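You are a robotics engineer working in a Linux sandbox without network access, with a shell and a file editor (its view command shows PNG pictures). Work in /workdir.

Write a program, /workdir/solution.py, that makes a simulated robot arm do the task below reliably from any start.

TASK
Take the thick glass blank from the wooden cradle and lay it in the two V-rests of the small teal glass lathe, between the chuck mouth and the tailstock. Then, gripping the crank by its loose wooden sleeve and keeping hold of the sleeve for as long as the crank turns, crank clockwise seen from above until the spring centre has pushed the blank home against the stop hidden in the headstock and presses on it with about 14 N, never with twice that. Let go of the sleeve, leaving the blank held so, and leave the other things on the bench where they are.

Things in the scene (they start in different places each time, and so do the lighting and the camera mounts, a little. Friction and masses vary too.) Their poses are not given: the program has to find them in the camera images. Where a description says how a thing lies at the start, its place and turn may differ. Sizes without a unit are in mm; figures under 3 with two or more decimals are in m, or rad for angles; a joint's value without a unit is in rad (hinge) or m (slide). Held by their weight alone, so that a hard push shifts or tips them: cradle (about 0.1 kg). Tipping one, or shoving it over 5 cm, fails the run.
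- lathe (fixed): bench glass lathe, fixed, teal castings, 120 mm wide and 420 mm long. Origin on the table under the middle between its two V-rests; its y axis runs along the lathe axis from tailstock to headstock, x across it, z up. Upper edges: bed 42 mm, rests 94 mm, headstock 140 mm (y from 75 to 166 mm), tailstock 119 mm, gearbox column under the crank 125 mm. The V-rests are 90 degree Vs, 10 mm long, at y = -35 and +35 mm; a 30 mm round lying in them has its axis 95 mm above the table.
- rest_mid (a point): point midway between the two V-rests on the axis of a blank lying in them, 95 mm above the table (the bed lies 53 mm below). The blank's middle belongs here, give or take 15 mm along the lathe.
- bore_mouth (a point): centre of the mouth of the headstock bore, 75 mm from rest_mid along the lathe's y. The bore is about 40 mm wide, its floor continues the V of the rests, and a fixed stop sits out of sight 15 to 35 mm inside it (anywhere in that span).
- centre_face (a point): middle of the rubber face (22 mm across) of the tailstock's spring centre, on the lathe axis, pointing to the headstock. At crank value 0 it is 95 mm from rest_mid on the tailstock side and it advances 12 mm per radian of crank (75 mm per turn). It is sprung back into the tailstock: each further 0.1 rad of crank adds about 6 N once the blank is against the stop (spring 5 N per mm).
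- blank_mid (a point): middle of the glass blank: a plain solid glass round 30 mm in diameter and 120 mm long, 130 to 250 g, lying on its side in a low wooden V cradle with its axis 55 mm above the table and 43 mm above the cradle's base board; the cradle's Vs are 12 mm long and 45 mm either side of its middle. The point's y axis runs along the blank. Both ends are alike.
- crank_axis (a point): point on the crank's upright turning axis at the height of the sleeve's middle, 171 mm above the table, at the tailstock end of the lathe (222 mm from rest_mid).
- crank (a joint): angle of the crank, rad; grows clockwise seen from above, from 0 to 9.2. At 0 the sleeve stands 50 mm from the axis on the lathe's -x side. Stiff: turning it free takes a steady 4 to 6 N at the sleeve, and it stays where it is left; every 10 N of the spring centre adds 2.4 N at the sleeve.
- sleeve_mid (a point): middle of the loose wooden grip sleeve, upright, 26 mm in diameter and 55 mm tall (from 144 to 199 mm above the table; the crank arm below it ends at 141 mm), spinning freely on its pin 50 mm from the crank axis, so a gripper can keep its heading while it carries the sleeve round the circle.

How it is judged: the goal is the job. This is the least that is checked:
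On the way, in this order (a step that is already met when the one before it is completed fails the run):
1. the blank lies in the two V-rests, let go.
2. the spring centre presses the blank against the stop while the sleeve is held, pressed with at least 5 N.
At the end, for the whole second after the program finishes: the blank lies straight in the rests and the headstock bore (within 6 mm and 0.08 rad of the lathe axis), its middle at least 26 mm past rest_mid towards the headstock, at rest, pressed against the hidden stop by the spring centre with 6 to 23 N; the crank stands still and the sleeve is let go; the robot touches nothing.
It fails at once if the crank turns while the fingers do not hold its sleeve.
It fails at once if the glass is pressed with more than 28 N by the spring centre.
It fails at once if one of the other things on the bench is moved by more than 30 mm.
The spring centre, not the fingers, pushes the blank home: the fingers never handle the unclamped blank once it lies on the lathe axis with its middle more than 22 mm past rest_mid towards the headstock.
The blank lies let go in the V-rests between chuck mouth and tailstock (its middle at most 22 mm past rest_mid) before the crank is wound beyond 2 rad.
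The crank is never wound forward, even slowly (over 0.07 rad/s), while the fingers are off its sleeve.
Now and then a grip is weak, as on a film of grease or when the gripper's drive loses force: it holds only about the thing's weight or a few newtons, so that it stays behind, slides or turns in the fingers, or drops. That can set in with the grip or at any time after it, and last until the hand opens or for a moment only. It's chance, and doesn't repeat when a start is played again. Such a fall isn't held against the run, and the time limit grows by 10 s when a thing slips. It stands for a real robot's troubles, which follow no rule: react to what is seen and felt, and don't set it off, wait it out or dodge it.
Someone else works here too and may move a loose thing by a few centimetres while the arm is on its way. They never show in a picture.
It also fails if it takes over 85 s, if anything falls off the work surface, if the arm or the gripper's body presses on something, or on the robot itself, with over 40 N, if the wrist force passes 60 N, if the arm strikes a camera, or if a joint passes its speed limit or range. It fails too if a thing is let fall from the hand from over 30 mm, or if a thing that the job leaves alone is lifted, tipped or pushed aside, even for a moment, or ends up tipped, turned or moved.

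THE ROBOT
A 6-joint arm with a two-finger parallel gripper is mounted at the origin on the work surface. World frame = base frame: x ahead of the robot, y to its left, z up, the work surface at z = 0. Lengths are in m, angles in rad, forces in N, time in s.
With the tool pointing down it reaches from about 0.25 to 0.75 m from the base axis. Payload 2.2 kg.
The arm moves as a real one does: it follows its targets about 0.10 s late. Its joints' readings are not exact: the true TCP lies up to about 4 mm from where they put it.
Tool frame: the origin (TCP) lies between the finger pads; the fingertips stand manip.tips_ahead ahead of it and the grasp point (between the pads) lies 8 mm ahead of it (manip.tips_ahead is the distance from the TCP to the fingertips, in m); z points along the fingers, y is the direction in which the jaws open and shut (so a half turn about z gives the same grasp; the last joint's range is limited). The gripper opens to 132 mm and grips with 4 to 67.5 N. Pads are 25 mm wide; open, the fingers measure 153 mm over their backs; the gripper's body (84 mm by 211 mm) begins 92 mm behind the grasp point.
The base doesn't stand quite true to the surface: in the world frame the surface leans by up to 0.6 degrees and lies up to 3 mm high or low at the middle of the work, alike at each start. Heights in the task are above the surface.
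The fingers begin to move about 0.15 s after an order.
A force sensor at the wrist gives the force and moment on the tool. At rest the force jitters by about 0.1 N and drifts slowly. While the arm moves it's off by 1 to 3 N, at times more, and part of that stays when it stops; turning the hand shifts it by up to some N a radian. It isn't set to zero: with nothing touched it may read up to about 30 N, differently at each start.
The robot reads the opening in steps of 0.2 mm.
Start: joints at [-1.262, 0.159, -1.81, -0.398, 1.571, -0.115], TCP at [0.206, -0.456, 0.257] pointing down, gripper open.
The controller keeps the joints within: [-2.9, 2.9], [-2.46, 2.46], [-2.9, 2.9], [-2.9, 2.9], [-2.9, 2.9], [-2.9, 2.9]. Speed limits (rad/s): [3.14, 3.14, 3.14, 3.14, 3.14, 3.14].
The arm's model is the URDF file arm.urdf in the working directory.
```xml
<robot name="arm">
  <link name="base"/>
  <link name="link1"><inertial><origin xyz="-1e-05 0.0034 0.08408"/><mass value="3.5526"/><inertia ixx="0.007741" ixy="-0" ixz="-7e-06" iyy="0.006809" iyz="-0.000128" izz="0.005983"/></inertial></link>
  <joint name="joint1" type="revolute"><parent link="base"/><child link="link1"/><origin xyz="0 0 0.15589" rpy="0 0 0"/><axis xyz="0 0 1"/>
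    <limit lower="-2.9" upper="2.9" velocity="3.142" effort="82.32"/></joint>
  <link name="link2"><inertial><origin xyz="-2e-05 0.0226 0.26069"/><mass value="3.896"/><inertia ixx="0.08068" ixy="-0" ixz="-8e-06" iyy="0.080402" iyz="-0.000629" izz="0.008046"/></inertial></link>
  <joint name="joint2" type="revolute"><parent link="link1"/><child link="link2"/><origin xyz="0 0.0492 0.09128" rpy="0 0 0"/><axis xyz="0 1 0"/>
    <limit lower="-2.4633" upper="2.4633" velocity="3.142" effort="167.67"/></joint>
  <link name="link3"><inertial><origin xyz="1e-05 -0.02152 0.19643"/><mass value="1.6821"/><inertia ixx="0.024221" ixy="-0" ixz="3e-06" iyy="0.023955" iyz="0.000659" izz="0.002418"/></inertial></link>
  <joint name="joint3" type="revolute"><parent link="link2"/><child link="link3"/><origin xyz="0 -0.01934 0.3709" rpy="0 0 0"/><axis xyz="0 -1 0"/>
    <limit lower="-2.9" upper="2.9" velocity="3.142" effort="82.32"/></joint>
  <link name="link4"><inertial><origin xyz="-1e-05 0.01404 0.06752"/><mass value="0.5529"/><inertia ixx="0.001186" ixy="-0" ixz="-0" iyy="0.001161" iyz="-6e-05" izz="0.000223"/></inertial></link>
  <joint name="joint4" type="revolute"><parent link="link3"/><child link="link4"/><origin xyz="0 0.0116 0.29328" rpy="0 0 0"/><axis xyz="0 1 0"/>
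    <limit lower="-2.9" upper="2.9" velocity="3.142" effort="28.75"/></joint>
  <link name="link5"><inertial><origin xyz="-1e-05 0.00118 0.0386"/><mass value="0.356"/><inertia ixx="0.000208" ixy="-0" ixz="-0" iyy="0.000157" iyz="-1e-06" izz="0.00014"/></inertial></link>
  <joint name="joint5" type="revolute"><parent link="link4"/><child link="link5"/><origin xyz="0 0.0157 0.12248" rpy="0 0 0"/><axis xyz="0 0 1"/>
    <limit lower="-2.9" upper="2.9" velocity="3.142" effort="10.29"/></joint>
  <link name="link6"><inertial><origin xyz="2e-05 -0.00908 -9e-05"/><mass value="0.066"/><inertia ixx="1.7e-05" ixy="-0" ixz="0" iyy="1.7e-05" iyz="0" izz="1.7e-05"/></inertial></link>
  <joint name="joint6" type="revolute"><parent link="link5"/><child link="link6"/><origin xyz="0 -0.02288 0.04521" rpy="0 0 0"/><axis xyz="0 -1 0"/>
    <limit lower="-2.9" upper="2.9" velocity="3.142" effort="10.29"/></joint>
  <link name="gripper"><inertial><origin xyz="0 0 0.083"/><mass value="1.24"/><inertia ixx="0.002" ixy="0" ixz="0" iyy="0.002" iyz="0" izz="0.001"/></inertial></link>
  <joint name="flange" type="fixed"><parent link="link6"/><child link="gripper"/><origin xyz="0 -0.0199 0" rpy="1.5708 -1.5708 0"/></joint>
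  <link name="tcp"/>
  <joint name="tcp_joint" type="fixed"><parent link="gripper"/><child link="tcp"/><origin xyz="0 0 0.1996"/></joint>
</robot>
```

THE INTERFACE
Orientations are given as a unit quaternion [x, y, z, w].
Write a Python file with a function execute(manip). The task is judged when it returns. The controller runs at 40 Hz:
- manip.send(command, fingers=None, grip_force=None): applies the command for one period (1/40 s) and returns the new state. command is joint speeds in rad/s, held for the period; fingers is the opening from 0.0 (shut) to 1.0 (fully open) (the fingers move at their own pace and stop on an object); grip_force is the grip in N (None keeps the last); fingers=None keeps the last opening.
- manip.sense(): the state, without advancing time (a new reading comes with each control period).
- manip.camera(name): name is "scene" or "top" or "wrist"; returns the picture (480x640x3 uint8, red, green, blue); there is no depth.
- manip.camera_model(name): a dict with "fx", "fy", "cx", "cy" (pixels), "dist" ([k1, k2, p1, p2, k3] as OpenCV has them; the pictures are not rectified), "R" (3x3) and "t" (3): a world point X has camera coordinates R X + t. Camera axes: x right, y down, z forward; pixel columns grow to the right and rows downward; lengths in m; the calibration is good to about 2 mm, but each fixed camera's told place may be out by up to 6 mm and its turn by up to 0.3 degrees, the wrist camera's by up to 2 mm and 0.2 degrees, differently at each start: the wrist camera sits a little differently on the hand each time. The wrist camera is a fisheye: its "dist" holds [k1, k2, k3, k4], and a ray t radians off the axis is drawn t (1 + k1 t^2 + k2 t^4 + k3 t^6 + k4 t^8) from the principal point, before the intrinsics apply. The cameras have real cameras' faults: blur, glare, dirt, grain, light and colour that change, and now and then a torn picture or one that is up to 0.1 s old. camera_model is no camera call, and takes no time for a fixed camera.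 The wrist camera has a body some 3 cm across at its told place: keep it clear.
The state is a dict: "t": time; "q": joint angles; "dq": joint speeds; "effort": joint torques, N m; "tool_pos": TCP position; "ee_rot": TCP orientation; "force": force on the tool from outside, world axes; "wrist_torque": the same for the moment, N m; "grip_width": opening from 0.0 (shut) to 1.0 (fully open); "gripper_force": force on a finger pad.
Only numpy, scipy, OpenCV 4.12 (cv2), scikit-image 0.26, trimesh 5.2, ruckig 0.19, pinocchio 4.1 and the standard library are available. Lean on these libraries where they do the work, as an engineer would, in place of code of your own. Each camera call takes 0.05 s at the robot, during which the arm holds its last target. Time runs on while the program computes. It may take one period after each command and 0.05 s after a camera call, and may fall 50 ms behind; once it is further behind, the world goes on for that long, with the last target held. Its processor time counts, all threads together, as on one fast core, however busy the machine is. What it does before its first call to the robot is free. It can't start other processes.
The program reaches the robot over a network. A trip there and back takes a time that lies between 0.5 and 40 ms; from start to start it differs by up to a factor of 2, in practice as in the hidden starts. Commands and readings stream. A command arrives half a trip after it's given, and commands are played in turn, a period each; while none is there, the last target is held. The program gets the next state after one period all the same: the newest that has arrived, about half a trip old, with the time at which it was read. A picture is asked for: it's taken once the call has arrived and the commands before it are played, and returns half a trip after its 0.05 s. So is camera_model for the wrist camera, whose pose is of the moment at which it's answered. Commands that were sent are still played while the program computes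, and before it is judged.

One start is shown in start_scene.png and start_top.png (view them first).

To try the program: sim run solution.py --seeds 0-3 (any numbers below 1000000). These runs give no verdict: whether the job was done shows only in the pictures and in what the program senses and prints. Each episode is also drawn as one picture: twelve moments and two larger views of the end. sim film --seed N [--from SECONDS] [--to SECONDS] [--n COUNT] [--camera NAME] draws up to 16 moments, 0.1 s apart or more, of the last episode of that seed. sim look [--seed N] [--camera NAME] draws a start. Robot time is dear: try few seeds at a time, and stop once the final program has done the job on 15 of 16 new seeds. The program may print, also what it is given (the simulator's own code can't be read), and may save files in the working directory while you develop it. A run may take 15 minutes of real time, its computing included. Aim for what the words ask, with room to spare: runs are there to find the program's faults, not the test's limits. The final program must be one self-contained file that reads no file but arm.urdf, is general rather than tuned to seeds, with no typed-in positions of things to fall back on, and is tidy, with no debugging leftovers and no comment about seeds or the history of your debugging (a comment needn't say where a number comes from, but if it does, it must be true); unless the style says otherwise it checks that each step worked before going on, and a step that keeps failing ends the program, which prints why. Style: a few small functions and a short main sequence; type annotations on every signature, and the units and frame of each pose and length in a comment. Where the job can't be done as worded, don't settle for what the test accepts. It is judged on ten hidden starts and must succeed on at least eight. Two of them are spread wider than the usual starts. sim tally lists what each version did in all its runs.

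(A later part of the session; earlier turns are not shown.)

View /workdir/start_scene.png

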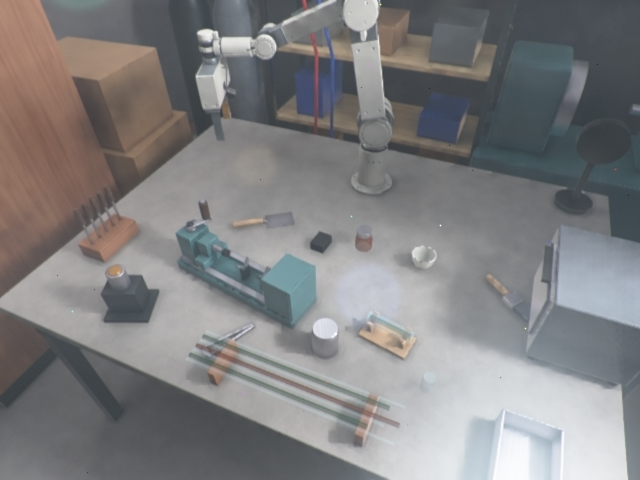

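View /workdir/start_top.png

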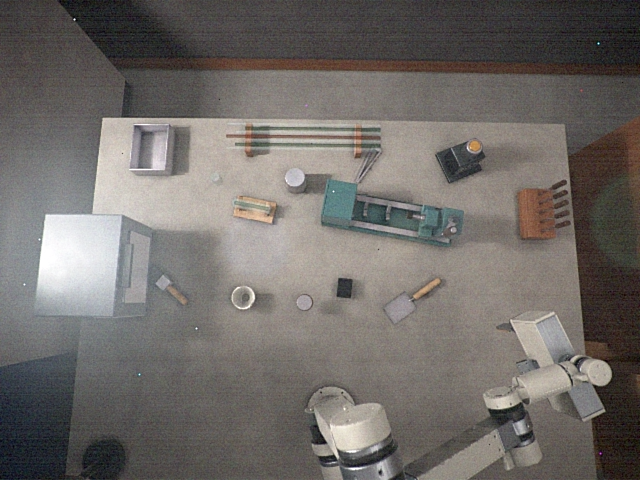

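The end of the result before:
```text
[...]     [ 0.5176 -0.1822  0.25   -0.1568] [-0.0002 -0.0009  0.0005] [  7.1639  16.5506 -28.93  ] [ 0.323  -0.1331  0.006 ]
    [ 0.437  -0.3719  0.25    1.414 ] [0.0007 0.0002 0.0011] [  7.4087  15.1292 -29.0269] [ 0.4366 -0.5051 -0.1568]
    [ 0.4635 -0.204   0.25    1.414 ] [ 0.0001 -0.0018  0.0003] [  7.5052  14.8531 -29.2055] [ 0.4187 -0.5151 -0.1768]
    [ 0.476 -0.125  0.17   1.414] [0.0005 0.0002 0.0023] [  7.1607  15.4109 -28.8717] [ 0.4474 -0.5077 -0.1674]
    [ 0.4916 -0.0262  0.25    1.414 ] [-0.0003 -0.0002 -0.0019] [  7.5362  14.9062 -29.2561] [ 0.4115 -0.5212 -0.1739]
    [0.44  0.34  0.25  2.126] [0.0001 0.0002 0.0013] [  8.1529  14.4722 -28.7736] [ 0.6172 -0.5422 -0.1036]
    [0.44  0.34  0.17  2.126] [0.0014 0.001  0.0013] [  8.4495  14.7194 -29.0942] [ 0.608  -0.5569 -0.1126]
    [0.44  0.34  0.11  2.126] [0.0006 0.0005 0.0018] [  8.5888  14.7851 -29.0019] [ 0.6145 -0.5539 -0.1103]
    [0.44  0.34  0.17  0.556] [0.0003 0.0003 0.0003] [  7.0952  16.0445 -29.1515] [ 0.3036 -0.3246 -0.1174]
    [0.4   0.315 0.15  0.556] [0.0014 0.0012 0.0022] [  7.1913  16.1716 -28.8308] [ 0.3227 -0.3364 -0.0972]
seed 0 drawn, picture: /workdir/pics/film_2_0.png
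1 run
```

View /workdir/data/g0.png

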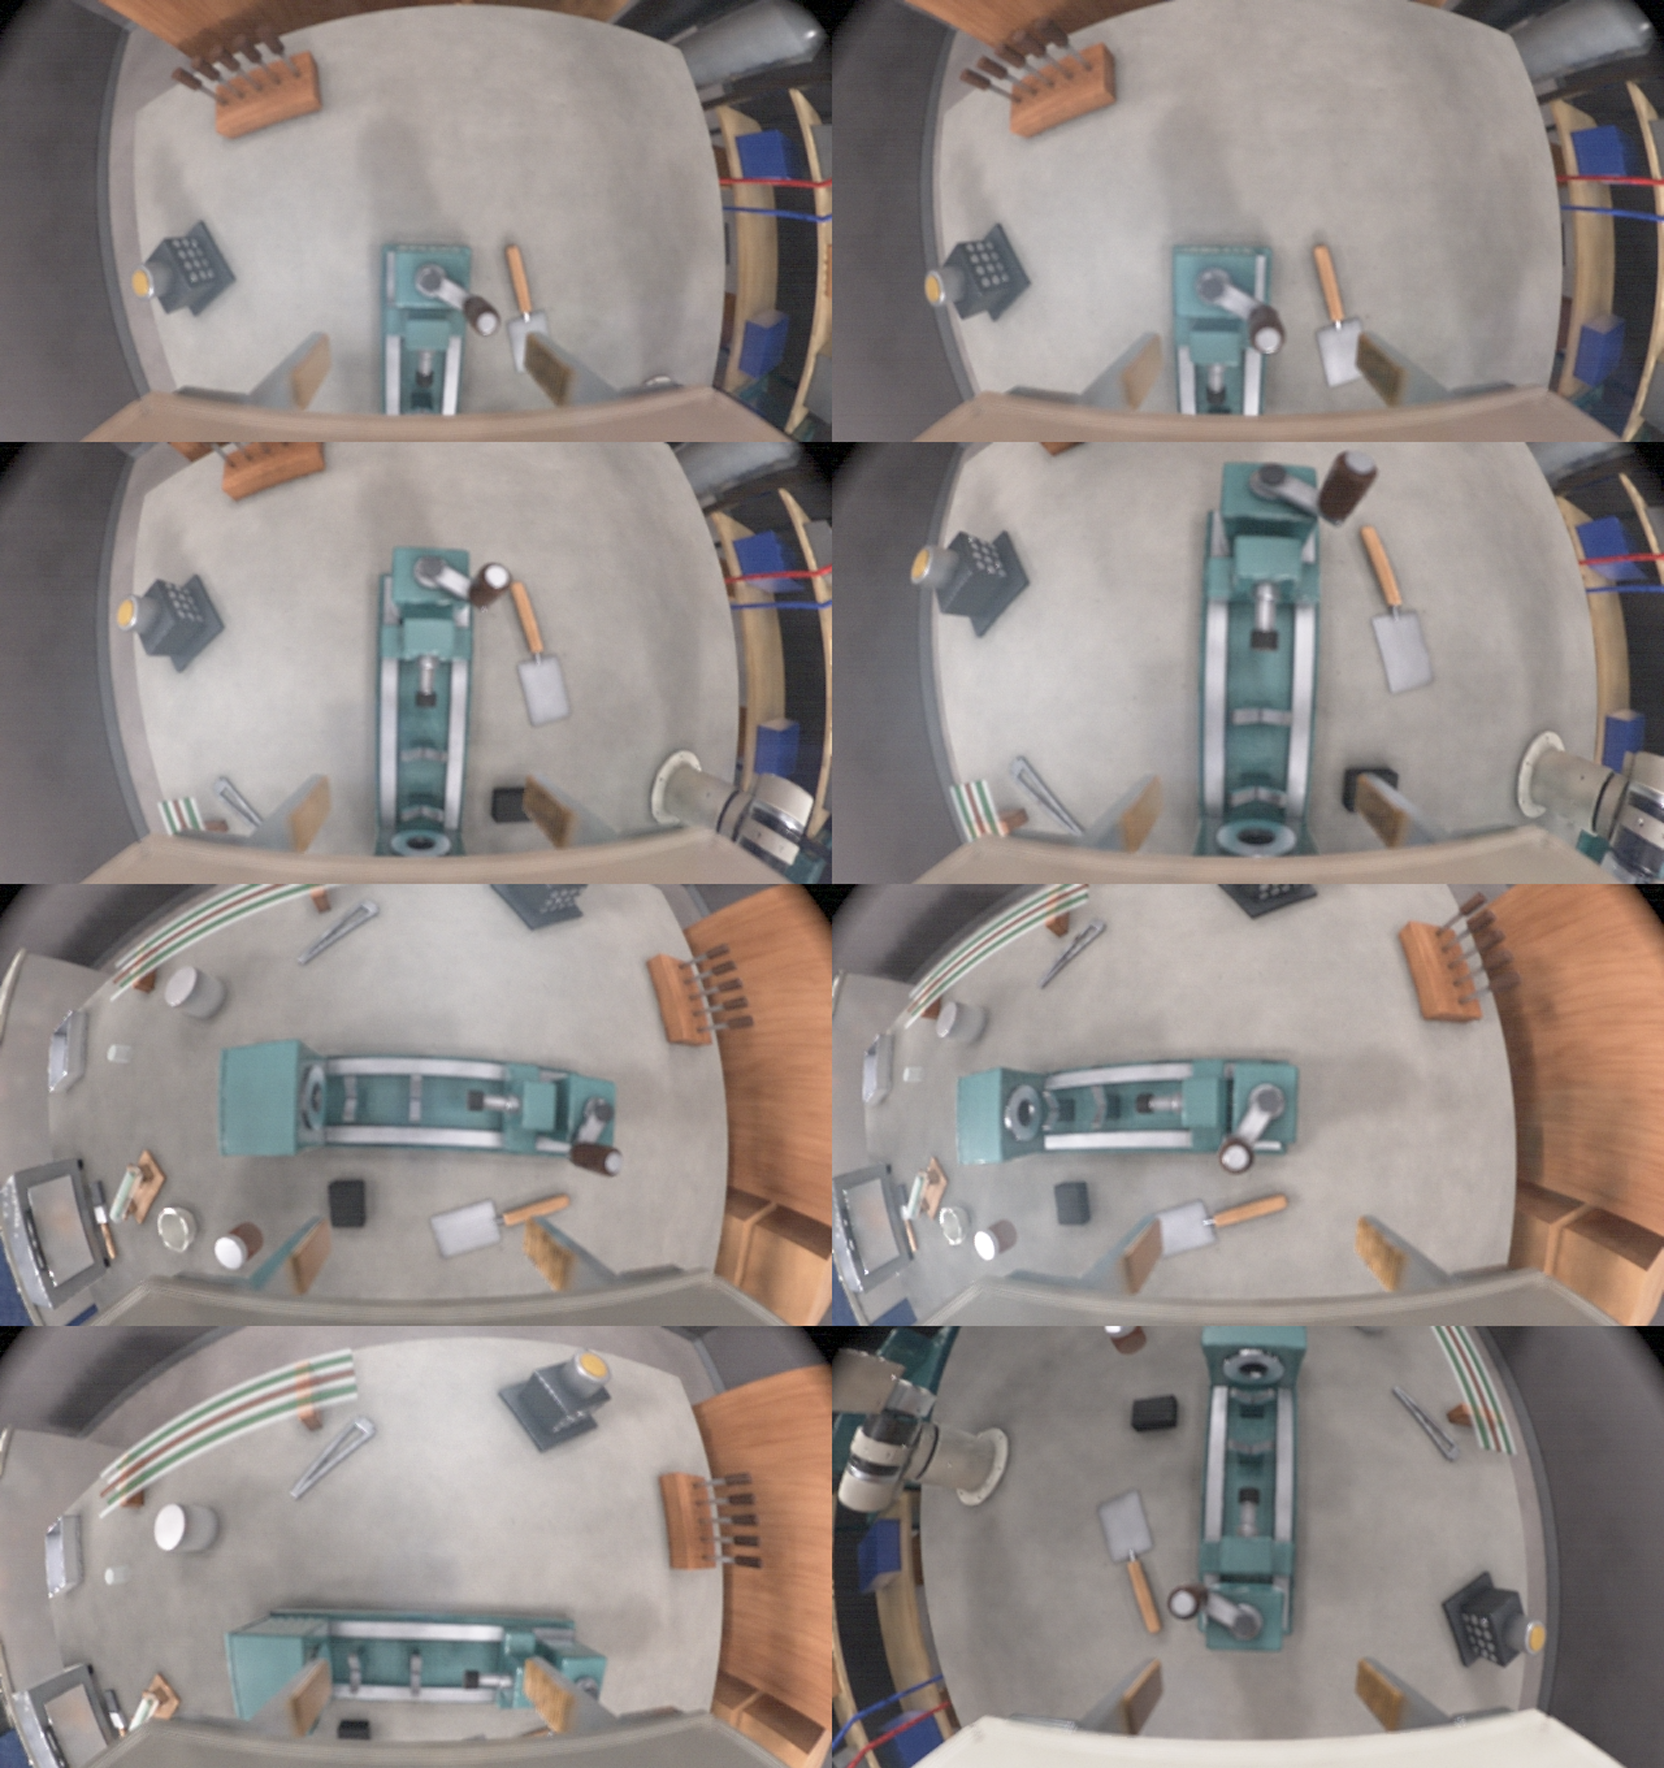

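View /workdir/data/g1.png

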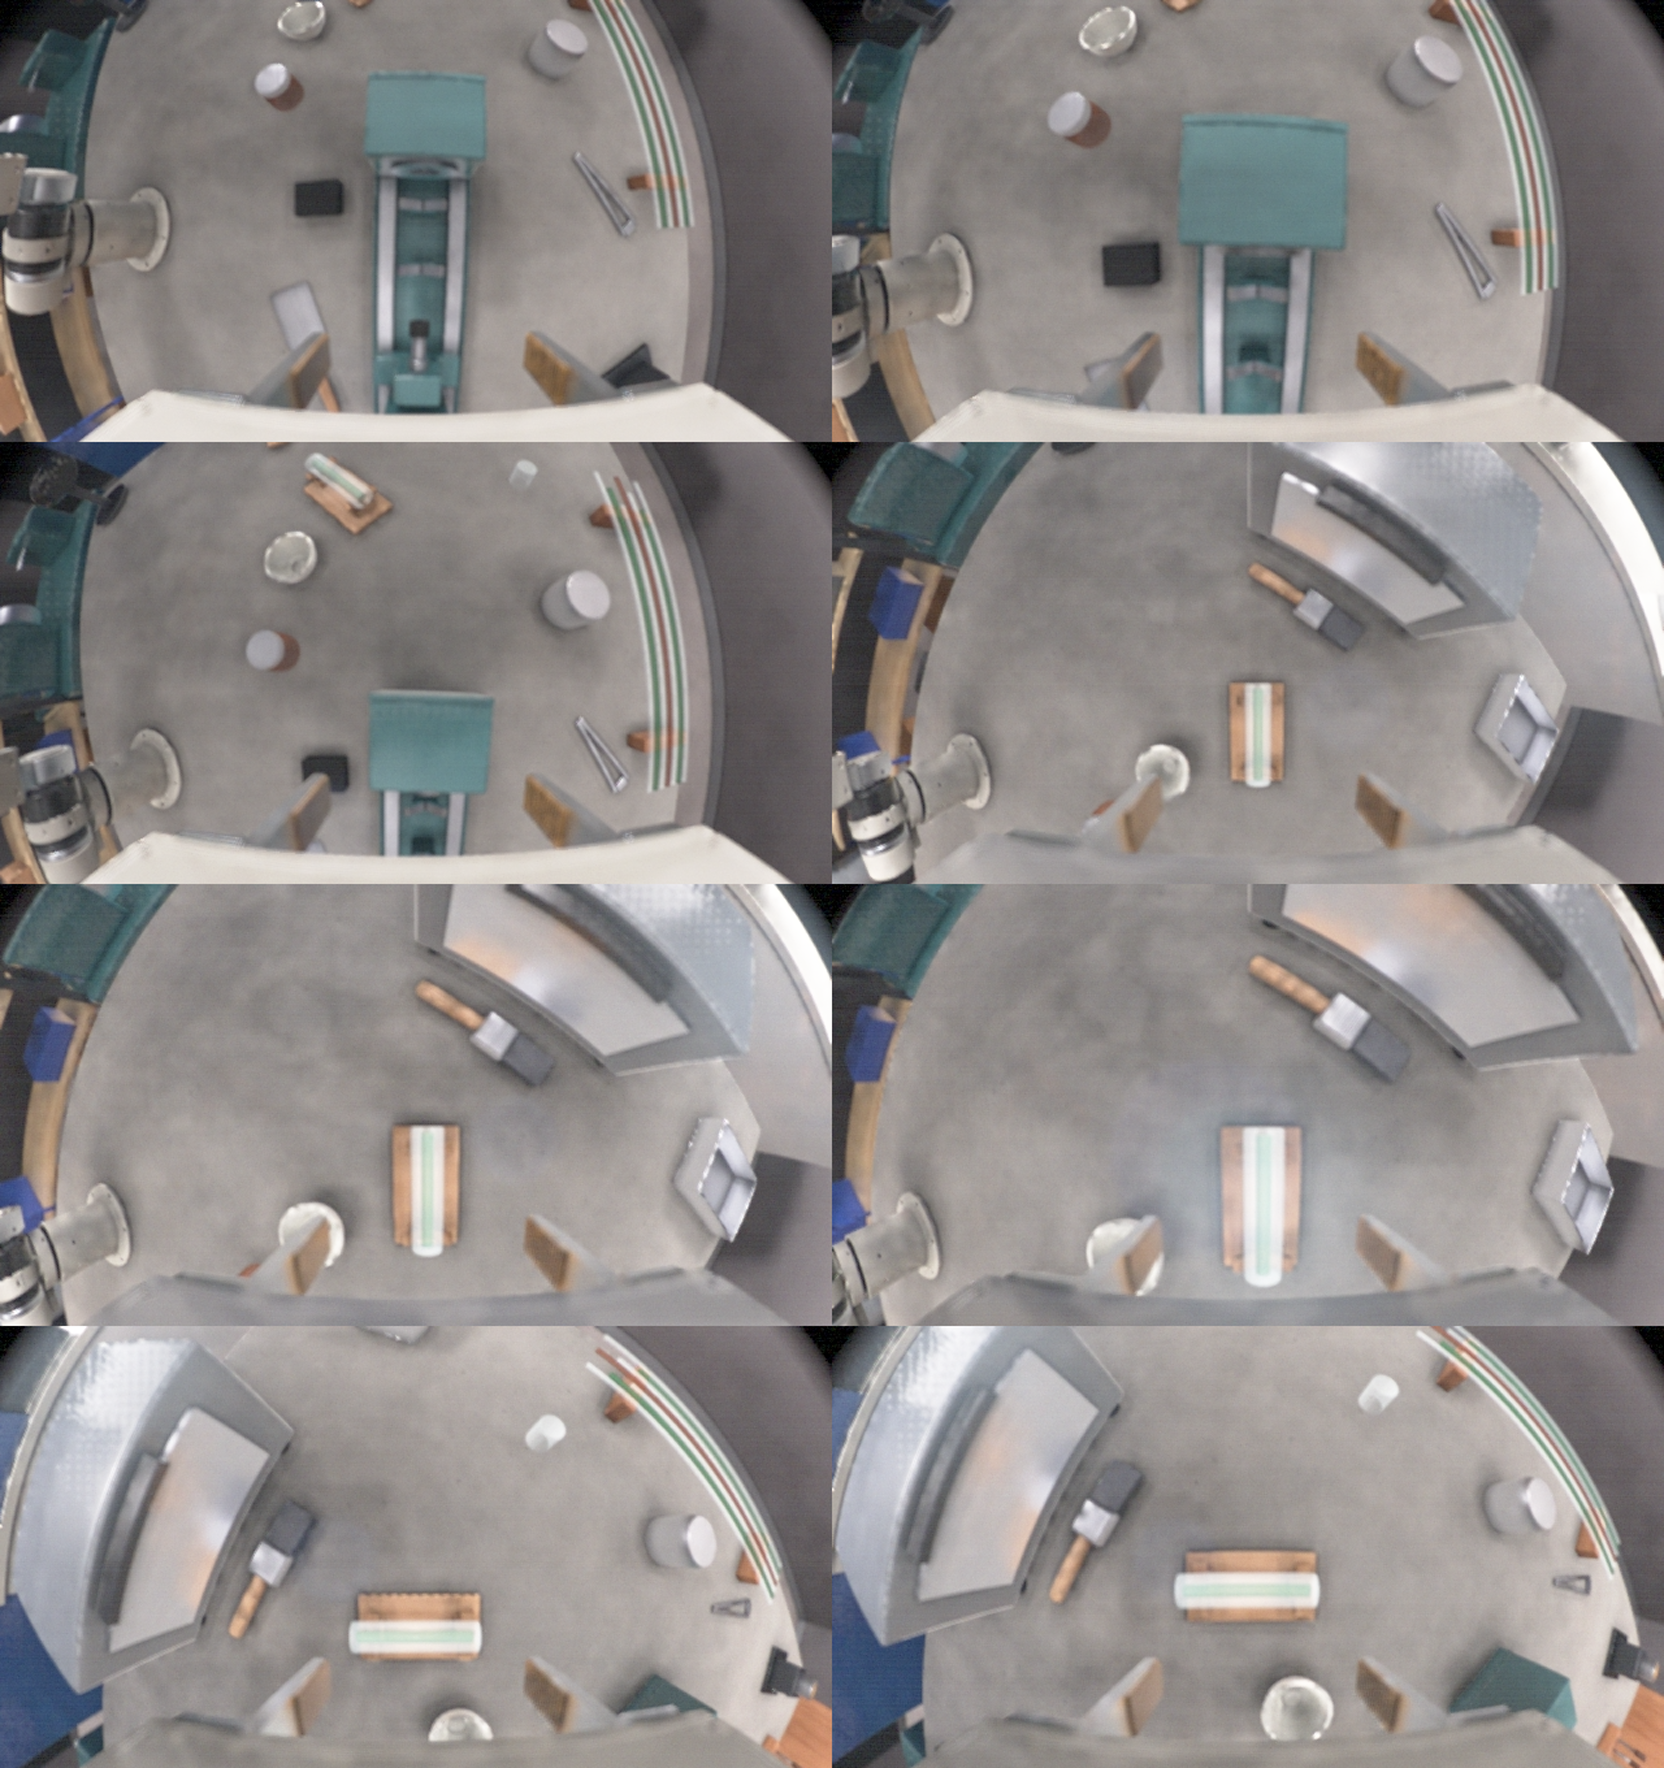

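```bash
cd /workdir; cat > dev/geo.py <<'E'
import pickle,cv2,numpy as np
def project(m,X):
    P=X@m['R'].T+m['t']; d=m['dist']
    if len(d)==4:
        r=np.hypot(P[...,0],P[...,1])+1e-12; t=np.arctan2(r,P[...,2]); s=t*(1+d[0]*t**2+d[1]*t**4+d[2]*t**6+d[3]*t**8)/r
        x,y=P[...,0]*s,P[...,1]*s
    else:
        a,b=P[...,0]/P[...,2],P[...,1]/P[...,2]; r2=a*a+b*b; k=1+d[0]*r2+d[1]*r2**2+d[4]*r2**3
        x=a*k+2*d[2]*a*b+d[3]*(r2+2*a*a); y=b*k+d[2]*(r2+2*b*b)+2*d[3]*a*b
    return np.stack([m['fx']*x+m['cx'],m['fy']*y+m['cy']],-1)
def rect(im,m,o,h,z,xr,yr,res=0.0004,grid=True):
    ey=np.array([np.cos(h),np.sin(h)]); ex=np.array([ey[1],-ey[0]])
    xs=np.arange(xr[0],xr[1],res); ys=np.arange(yr[1],yr[0],-res)
    X,Y=np.meshgrid(xs,ys); W=np.dstack([o[0]+X*ex[0]+Y*ey[0],o[1]+X*ex[1]+Y*ey[1],X*0+z])
    uv=project(m,W).astype(np.float32); r=cv2.remap(im,uv,None,cv2.INTER_CUBIC)[:,:,::-1].copy()
    if grid:
      for y in np.arange(np.ceil(yr[0]/.02)*.02,yr[1],.02):
        v=int(round((yr[1]-y)/res)); cv2.putText(r,'%d'%round(y*1000),(0,v),0,.35,(0,0,255))
        for x in np.arange(np.ceil(xr[0]/.02)*.02,xr[1],.02): cv2.circle(r,(int(round((x-xr[0])/res)),v),2 if abs(x)<1e-6 else 1,(0,0,255),-1)
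      cv2.putText(r,'z=%d'%(z*1000),(60,15),0,.5,(255,0,0))
    return r
E
python - <<'E'
import sys; sys.path.insert(0,'dev')
from geo import *
sh,_=pickle.load(open('data/p1.pkl','rb'))
o=[0.476,-0.125];h=1.414
av=lambda i:(np.mean(sh[i][3],0)).astype(np.uint8)
cv2.imwrite('data/g0.png',np.hstack([rect(av(i),sh[i][2],o,h,z,(-.08,.08),(-.29,.19)) for i,z in [(4,.042),(8,.042),(4,.14),(8,.14),(4,.094)]]))
cv2.imwrite('data/g1.png',np.hstack([rect(av(i),sh[i][2],o,h,z,(-.08,.08),(-.29,.19)) for i,z in [(5,.042),(5,.125),(2,.125),(5,.199),(2,.199)]]))
cv2.imwrite('data/g2.png',np.vstack([np.hstack([rect(av(i),sh[i][2],[.44,.34],2.126,z,(-.06,.06),(-.09,.09),.0003) for i in (12,13,14,15)]) for z in (.012,.055)]))
E
```

View /workdir/data/g0.png

View /workdir/data/g1.png

View /workdir/data/g2.png

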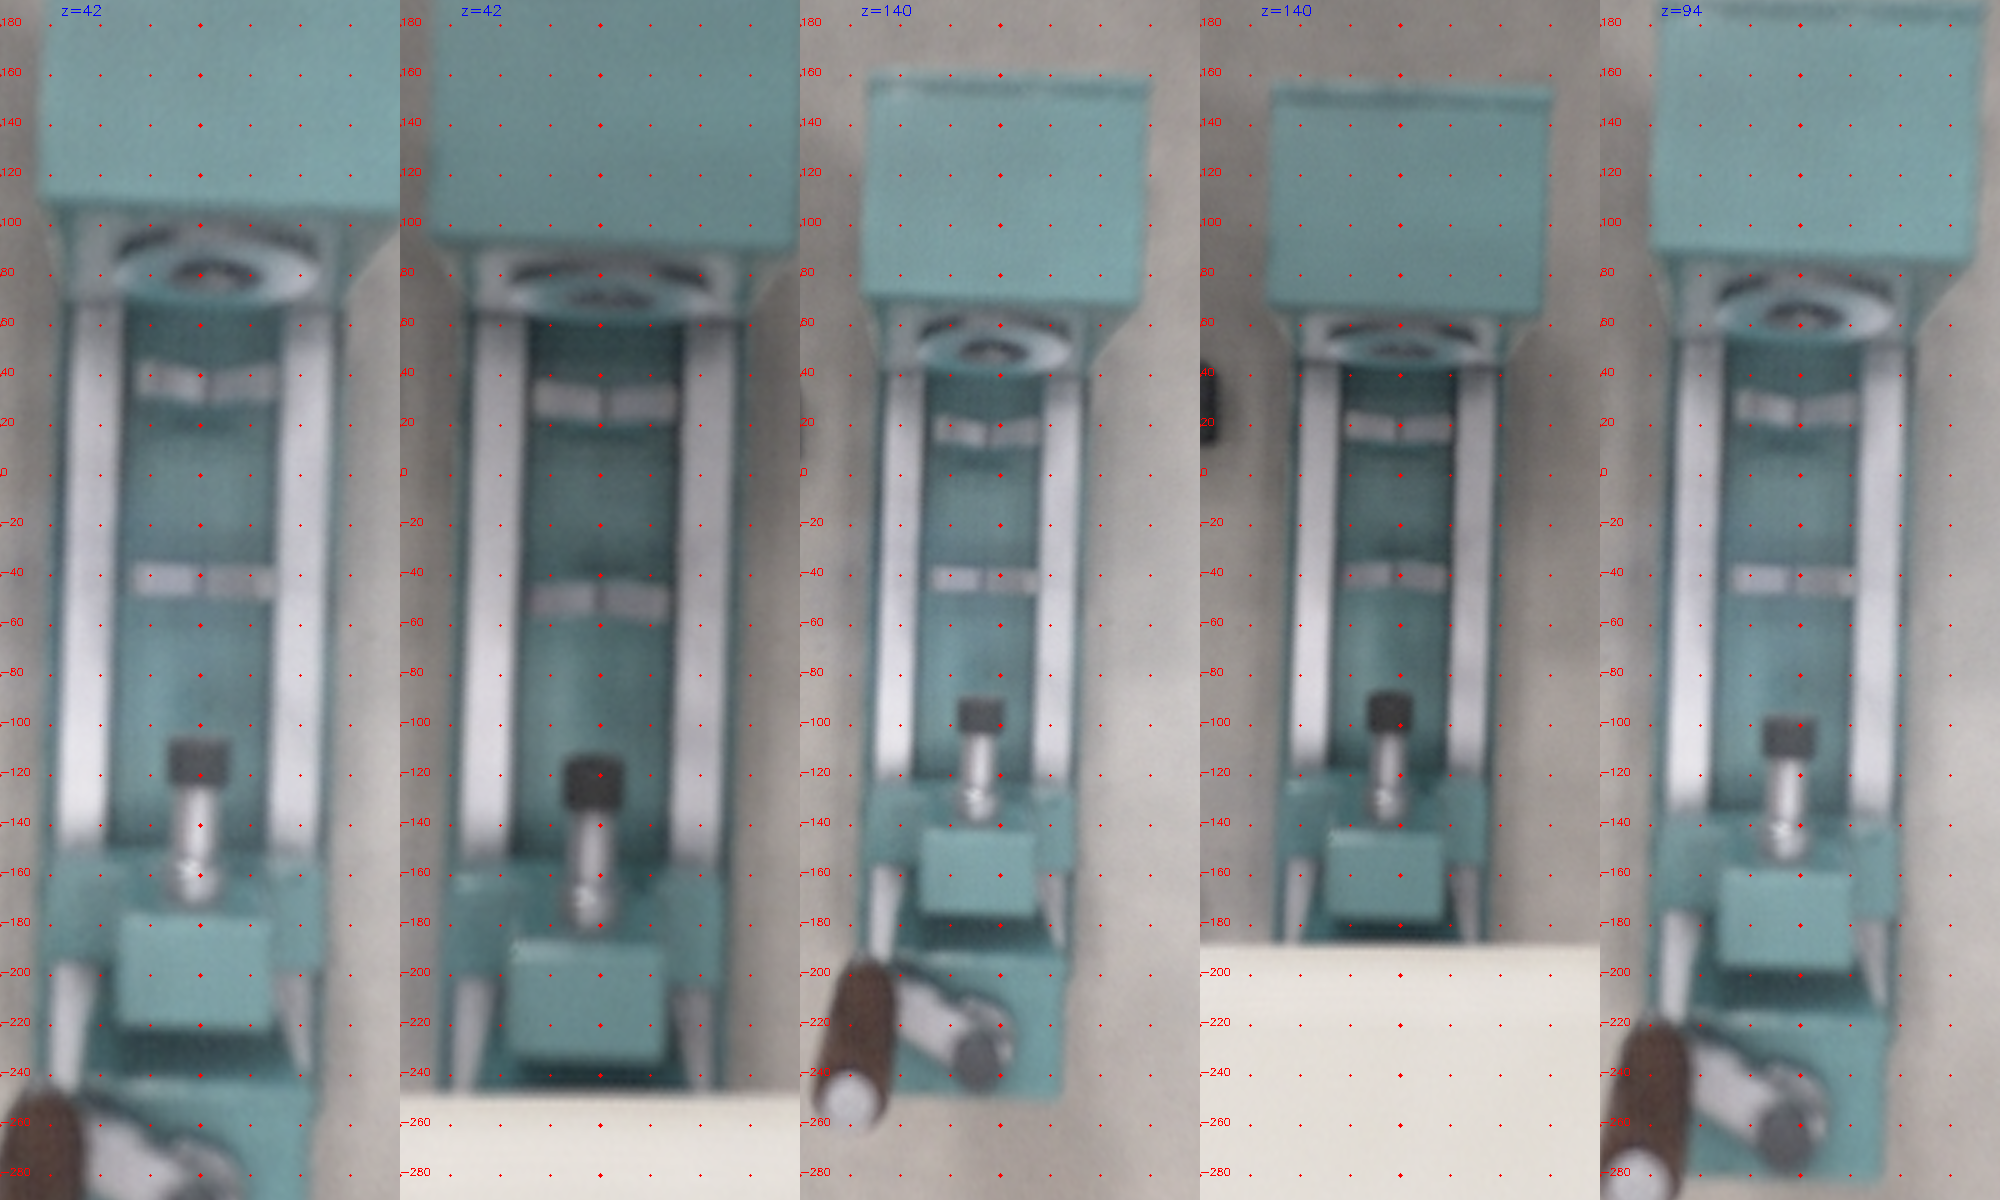

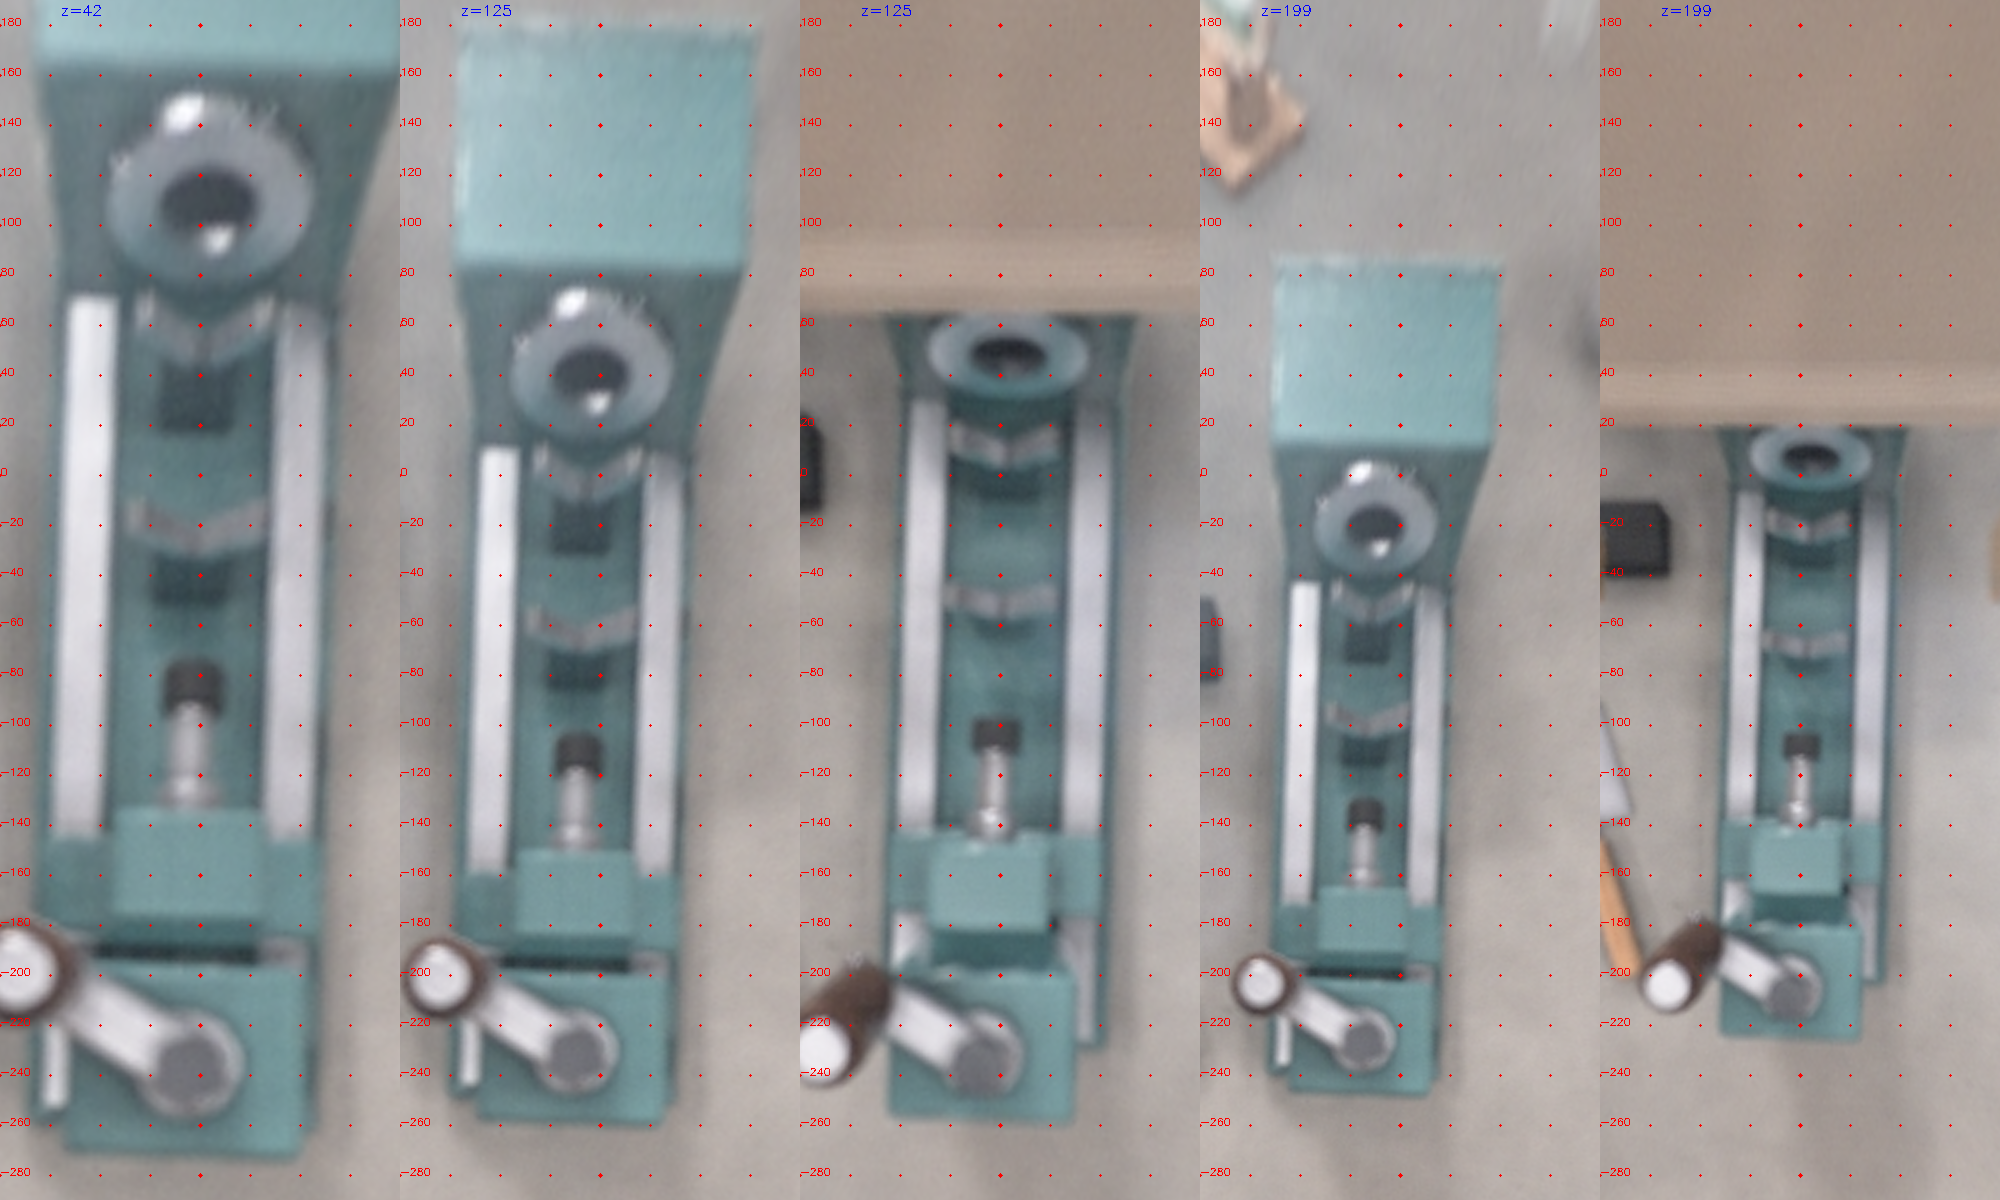

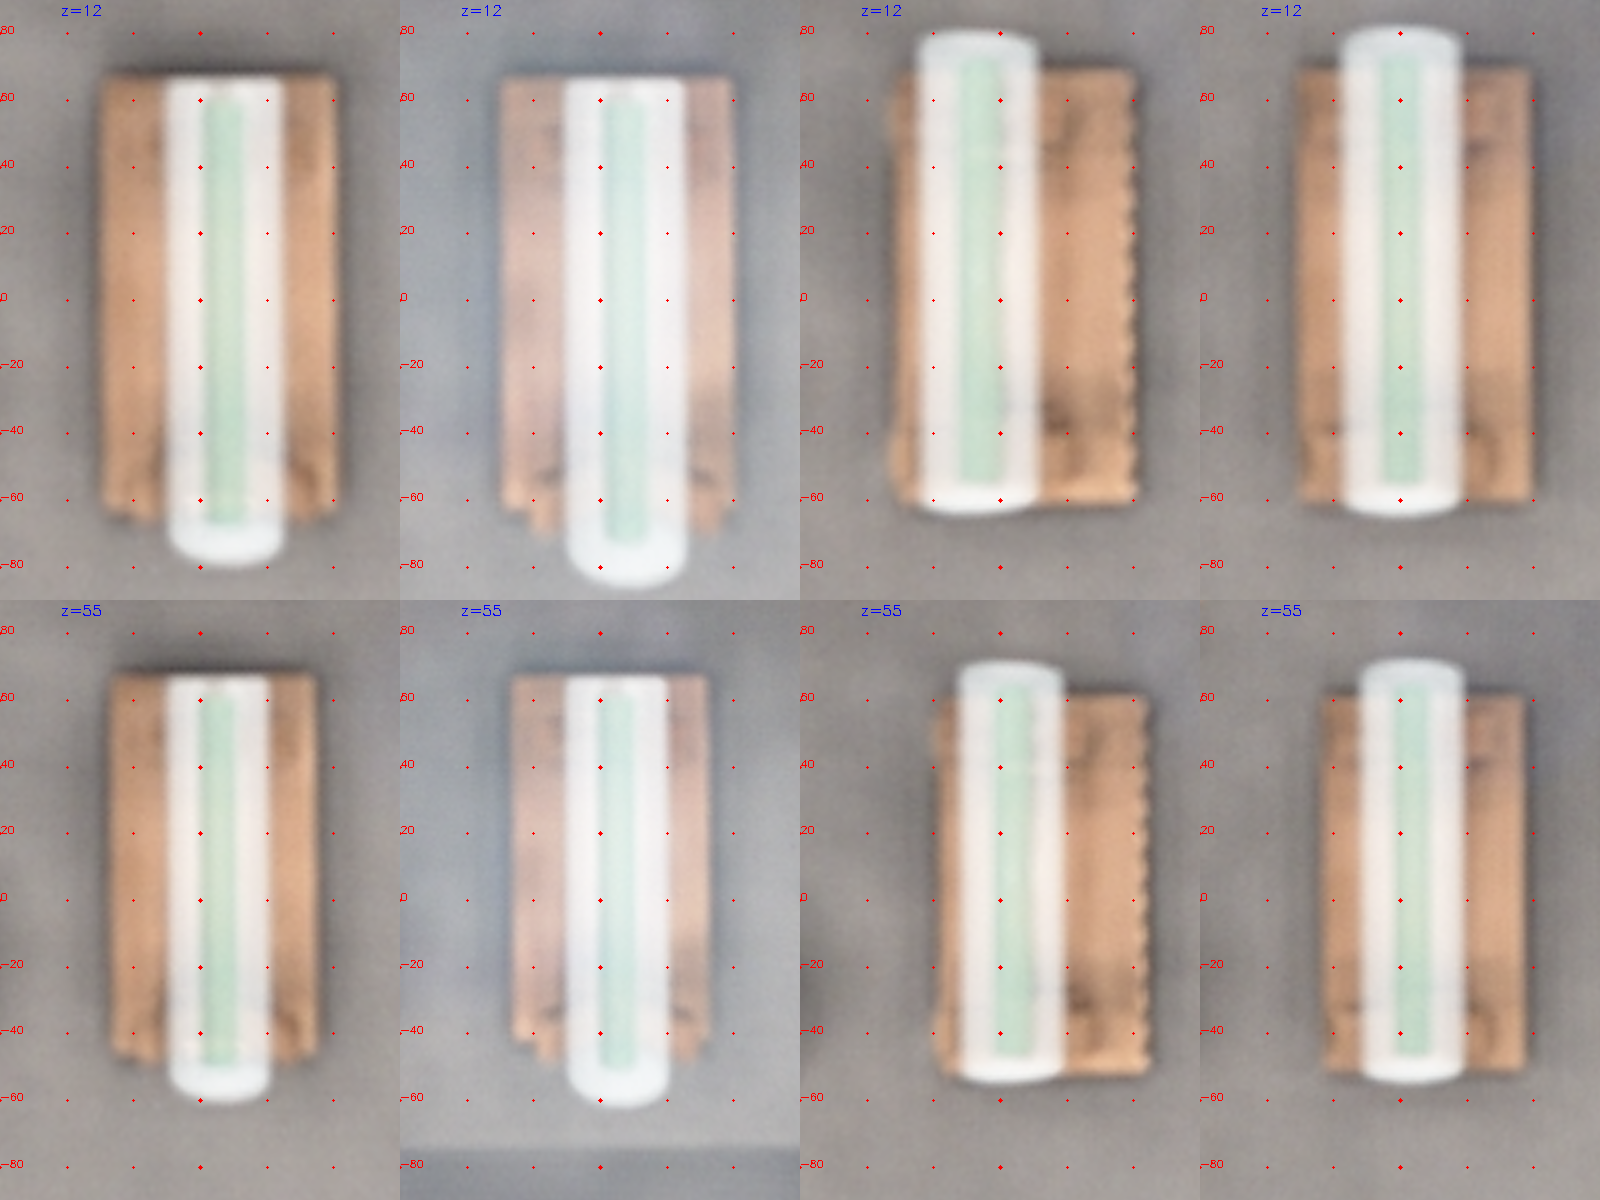

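```bash
cd /workdir; python -c "import matplotlib" ; cat > dev/plot.py <<'E'
import cv2,numpy as np
COL=[(0,0,220),(0,150,0),(220,0,0),(0,140,220),(160,0,160),(120,120,0)]
def plot(t,panels,fn,W=1700,H=230):
    out=[]
    for name,Y in panels:
        Y=np.array(Y,float); Y=Y[:,None] if Y.ndim==1 else Y
        im=np.full((H,W,3),255,np.uint8); lo,hi=np.nanmin(Y),np.nanmax(Y); hi+=1e-9
        fx=lambda x:(60+(x-t.min())/(t.max()-t.min())*(W-70)); fy=lambda y:(H-15-(y-lo)/(hi-lo)*(H-30))
        for rng,f,v in (((lo,hi),fy,0),((t.min(),t.max()),fx,1)):
            st=10**np.floor(np.log10((rng[1]-rng[0])/(4+8*v))); st*=[k for k in (1,2,5,10) if (rng[1]-rng[0])/(st*k)<=(9+20*v)][0]
            for g in np.arange(np.ceil(rng[0]/st)*st,rng[1],st):
                p=int(f(g)); cv2.line(im,(p,0) if v else (60,p),(p,H) if v else (W,p),(225,225,225)); cv2.putText(im,'%.4g'%round(g,6),(p,H-3) if v else (2,p),0,.4,(0,0,0))
        for k in range(Y.shape[1]):
            ok=np.isfinite(Y[:,k]); cv2.polylines(im,[np.c_[fx(t[ok]),fy(Y[ok,k])].astype(np.int32)],False,COL[k%6],1,cv2.LINE_AA)
        cv2.putText(im,name,(70,14),0,.5,(0,0,0)); out.append(im)
    cv2.imwrite(fn,np.vstack(out))
E
python - <<'E'
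import sys; sys.path.insert(0,'dev')
from plot import *; import pickle
sh,log=pickle.load(open('data/p1.pkl','rb'))
t=np.array([l[2]['t'] for l in log]); g=lambda k:np.array([l[2][k] for l in log])
P=np.array([l[0] for l in log]);Q=np.array([l[1] for l in log])
plot(t,[('F',g('force')-g('force')[0]),('M',g('wrist_torque')-g('wrist_torque')[0]),('pos',P[:,:3]),('yaw',P[:,3]),('err',np.clip(g('tool_pos')-P[:,:3],-.005,.005)*1000),('qerr',np.clip(g('q')-Q,-.01,.01))],'data/g0.png')
exec(open('dev/lib.txt').read())
for p,s,m,_ in sh:
    M=fk(s['q']); c=-m['R'].T@m['t']; print((M.rotation.T@(c-M.translation)).round(4),pin.log3(M.rotation.T@m['R'].T).round(4), (M.translation-s['tool_pos']).round(4))
E
```

View /workdir/data/g0.png

```text
[ 0.0707 -0.0089 -0.1794] [-0.1794 -0.1799  1.565 ] [ 0. -0.  0.]
[ 0.0707 -0.0089 -0.1793] [-0.1794 -0.1799  1.565 ] [ 0. -0.  0.]
[ 0.0707 -0.0089 -0.1794] [-0.1794 -0.1799  1.565 ] [ 0. -0.  0.]
[ 0.0707 -0.0089 -0.1794] [-0.1794 -0.1799  1.565 ] [ 0. -0.  0.]
[ 0.0707 -0.0089 -0.1794] [-0.1794 -0.1799  1.565 ] [ 0.  0. -0.]
[ 0.0707 -0.0089 -0.1794] [-0.1794 -0.1799  1.565 ] [ 0.  0. -0.]
[ 0.0707 -0.0089 -0.1794] [-0.1794 -0.1799  1.565 ] [ 0.  0. -0.]
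[ 0.0706 -0.0089 -0.1793] [-0.1794 -0.1799  1.5651] [-0.  0. -0.]
[ 0.0707 -0.0089 -0.1794] [-0.1794 -0.1799  1.565 ] [-0.  0. -0.]
[ 0.0707 -0.0089 -0.1793] [-0.1794 -0.1799  1.565 ] [-0.  0. -0.]
[ 0.0707 -0.0089 -0.1794] [-0.1795 -0.1798  1.5651] [-0.  0.  0.]
[ 0.0707 -0.0089 -0.1794] [-0.1794 -0.1799  1.565 ] [-0. -0. -0.]
[ 0.0707 -0.0089 -0.1794] [-0.1794 -0.1799  1.565 ] [-0. -0. -0.]
[ 0.0707 -0.0089 -0.1793] [-0.1794 -0.1799  1.5651] [-0. -0. -0.]
[ 0.0707 -0.0089 -0.1794] [-0.1794 -0.1799  1.5651] [-0.  0. -0.]
[ 0.0707 -0.0089 -0.1794] [-0.1794 -0.1799  1.565 ] [-0.  0. -0.]
Traceback (most recent call last):
  File "<string>", line 1, in <module>
    import matplotlib
ModuleNotFoundError: No module named 'matplotlib'
```

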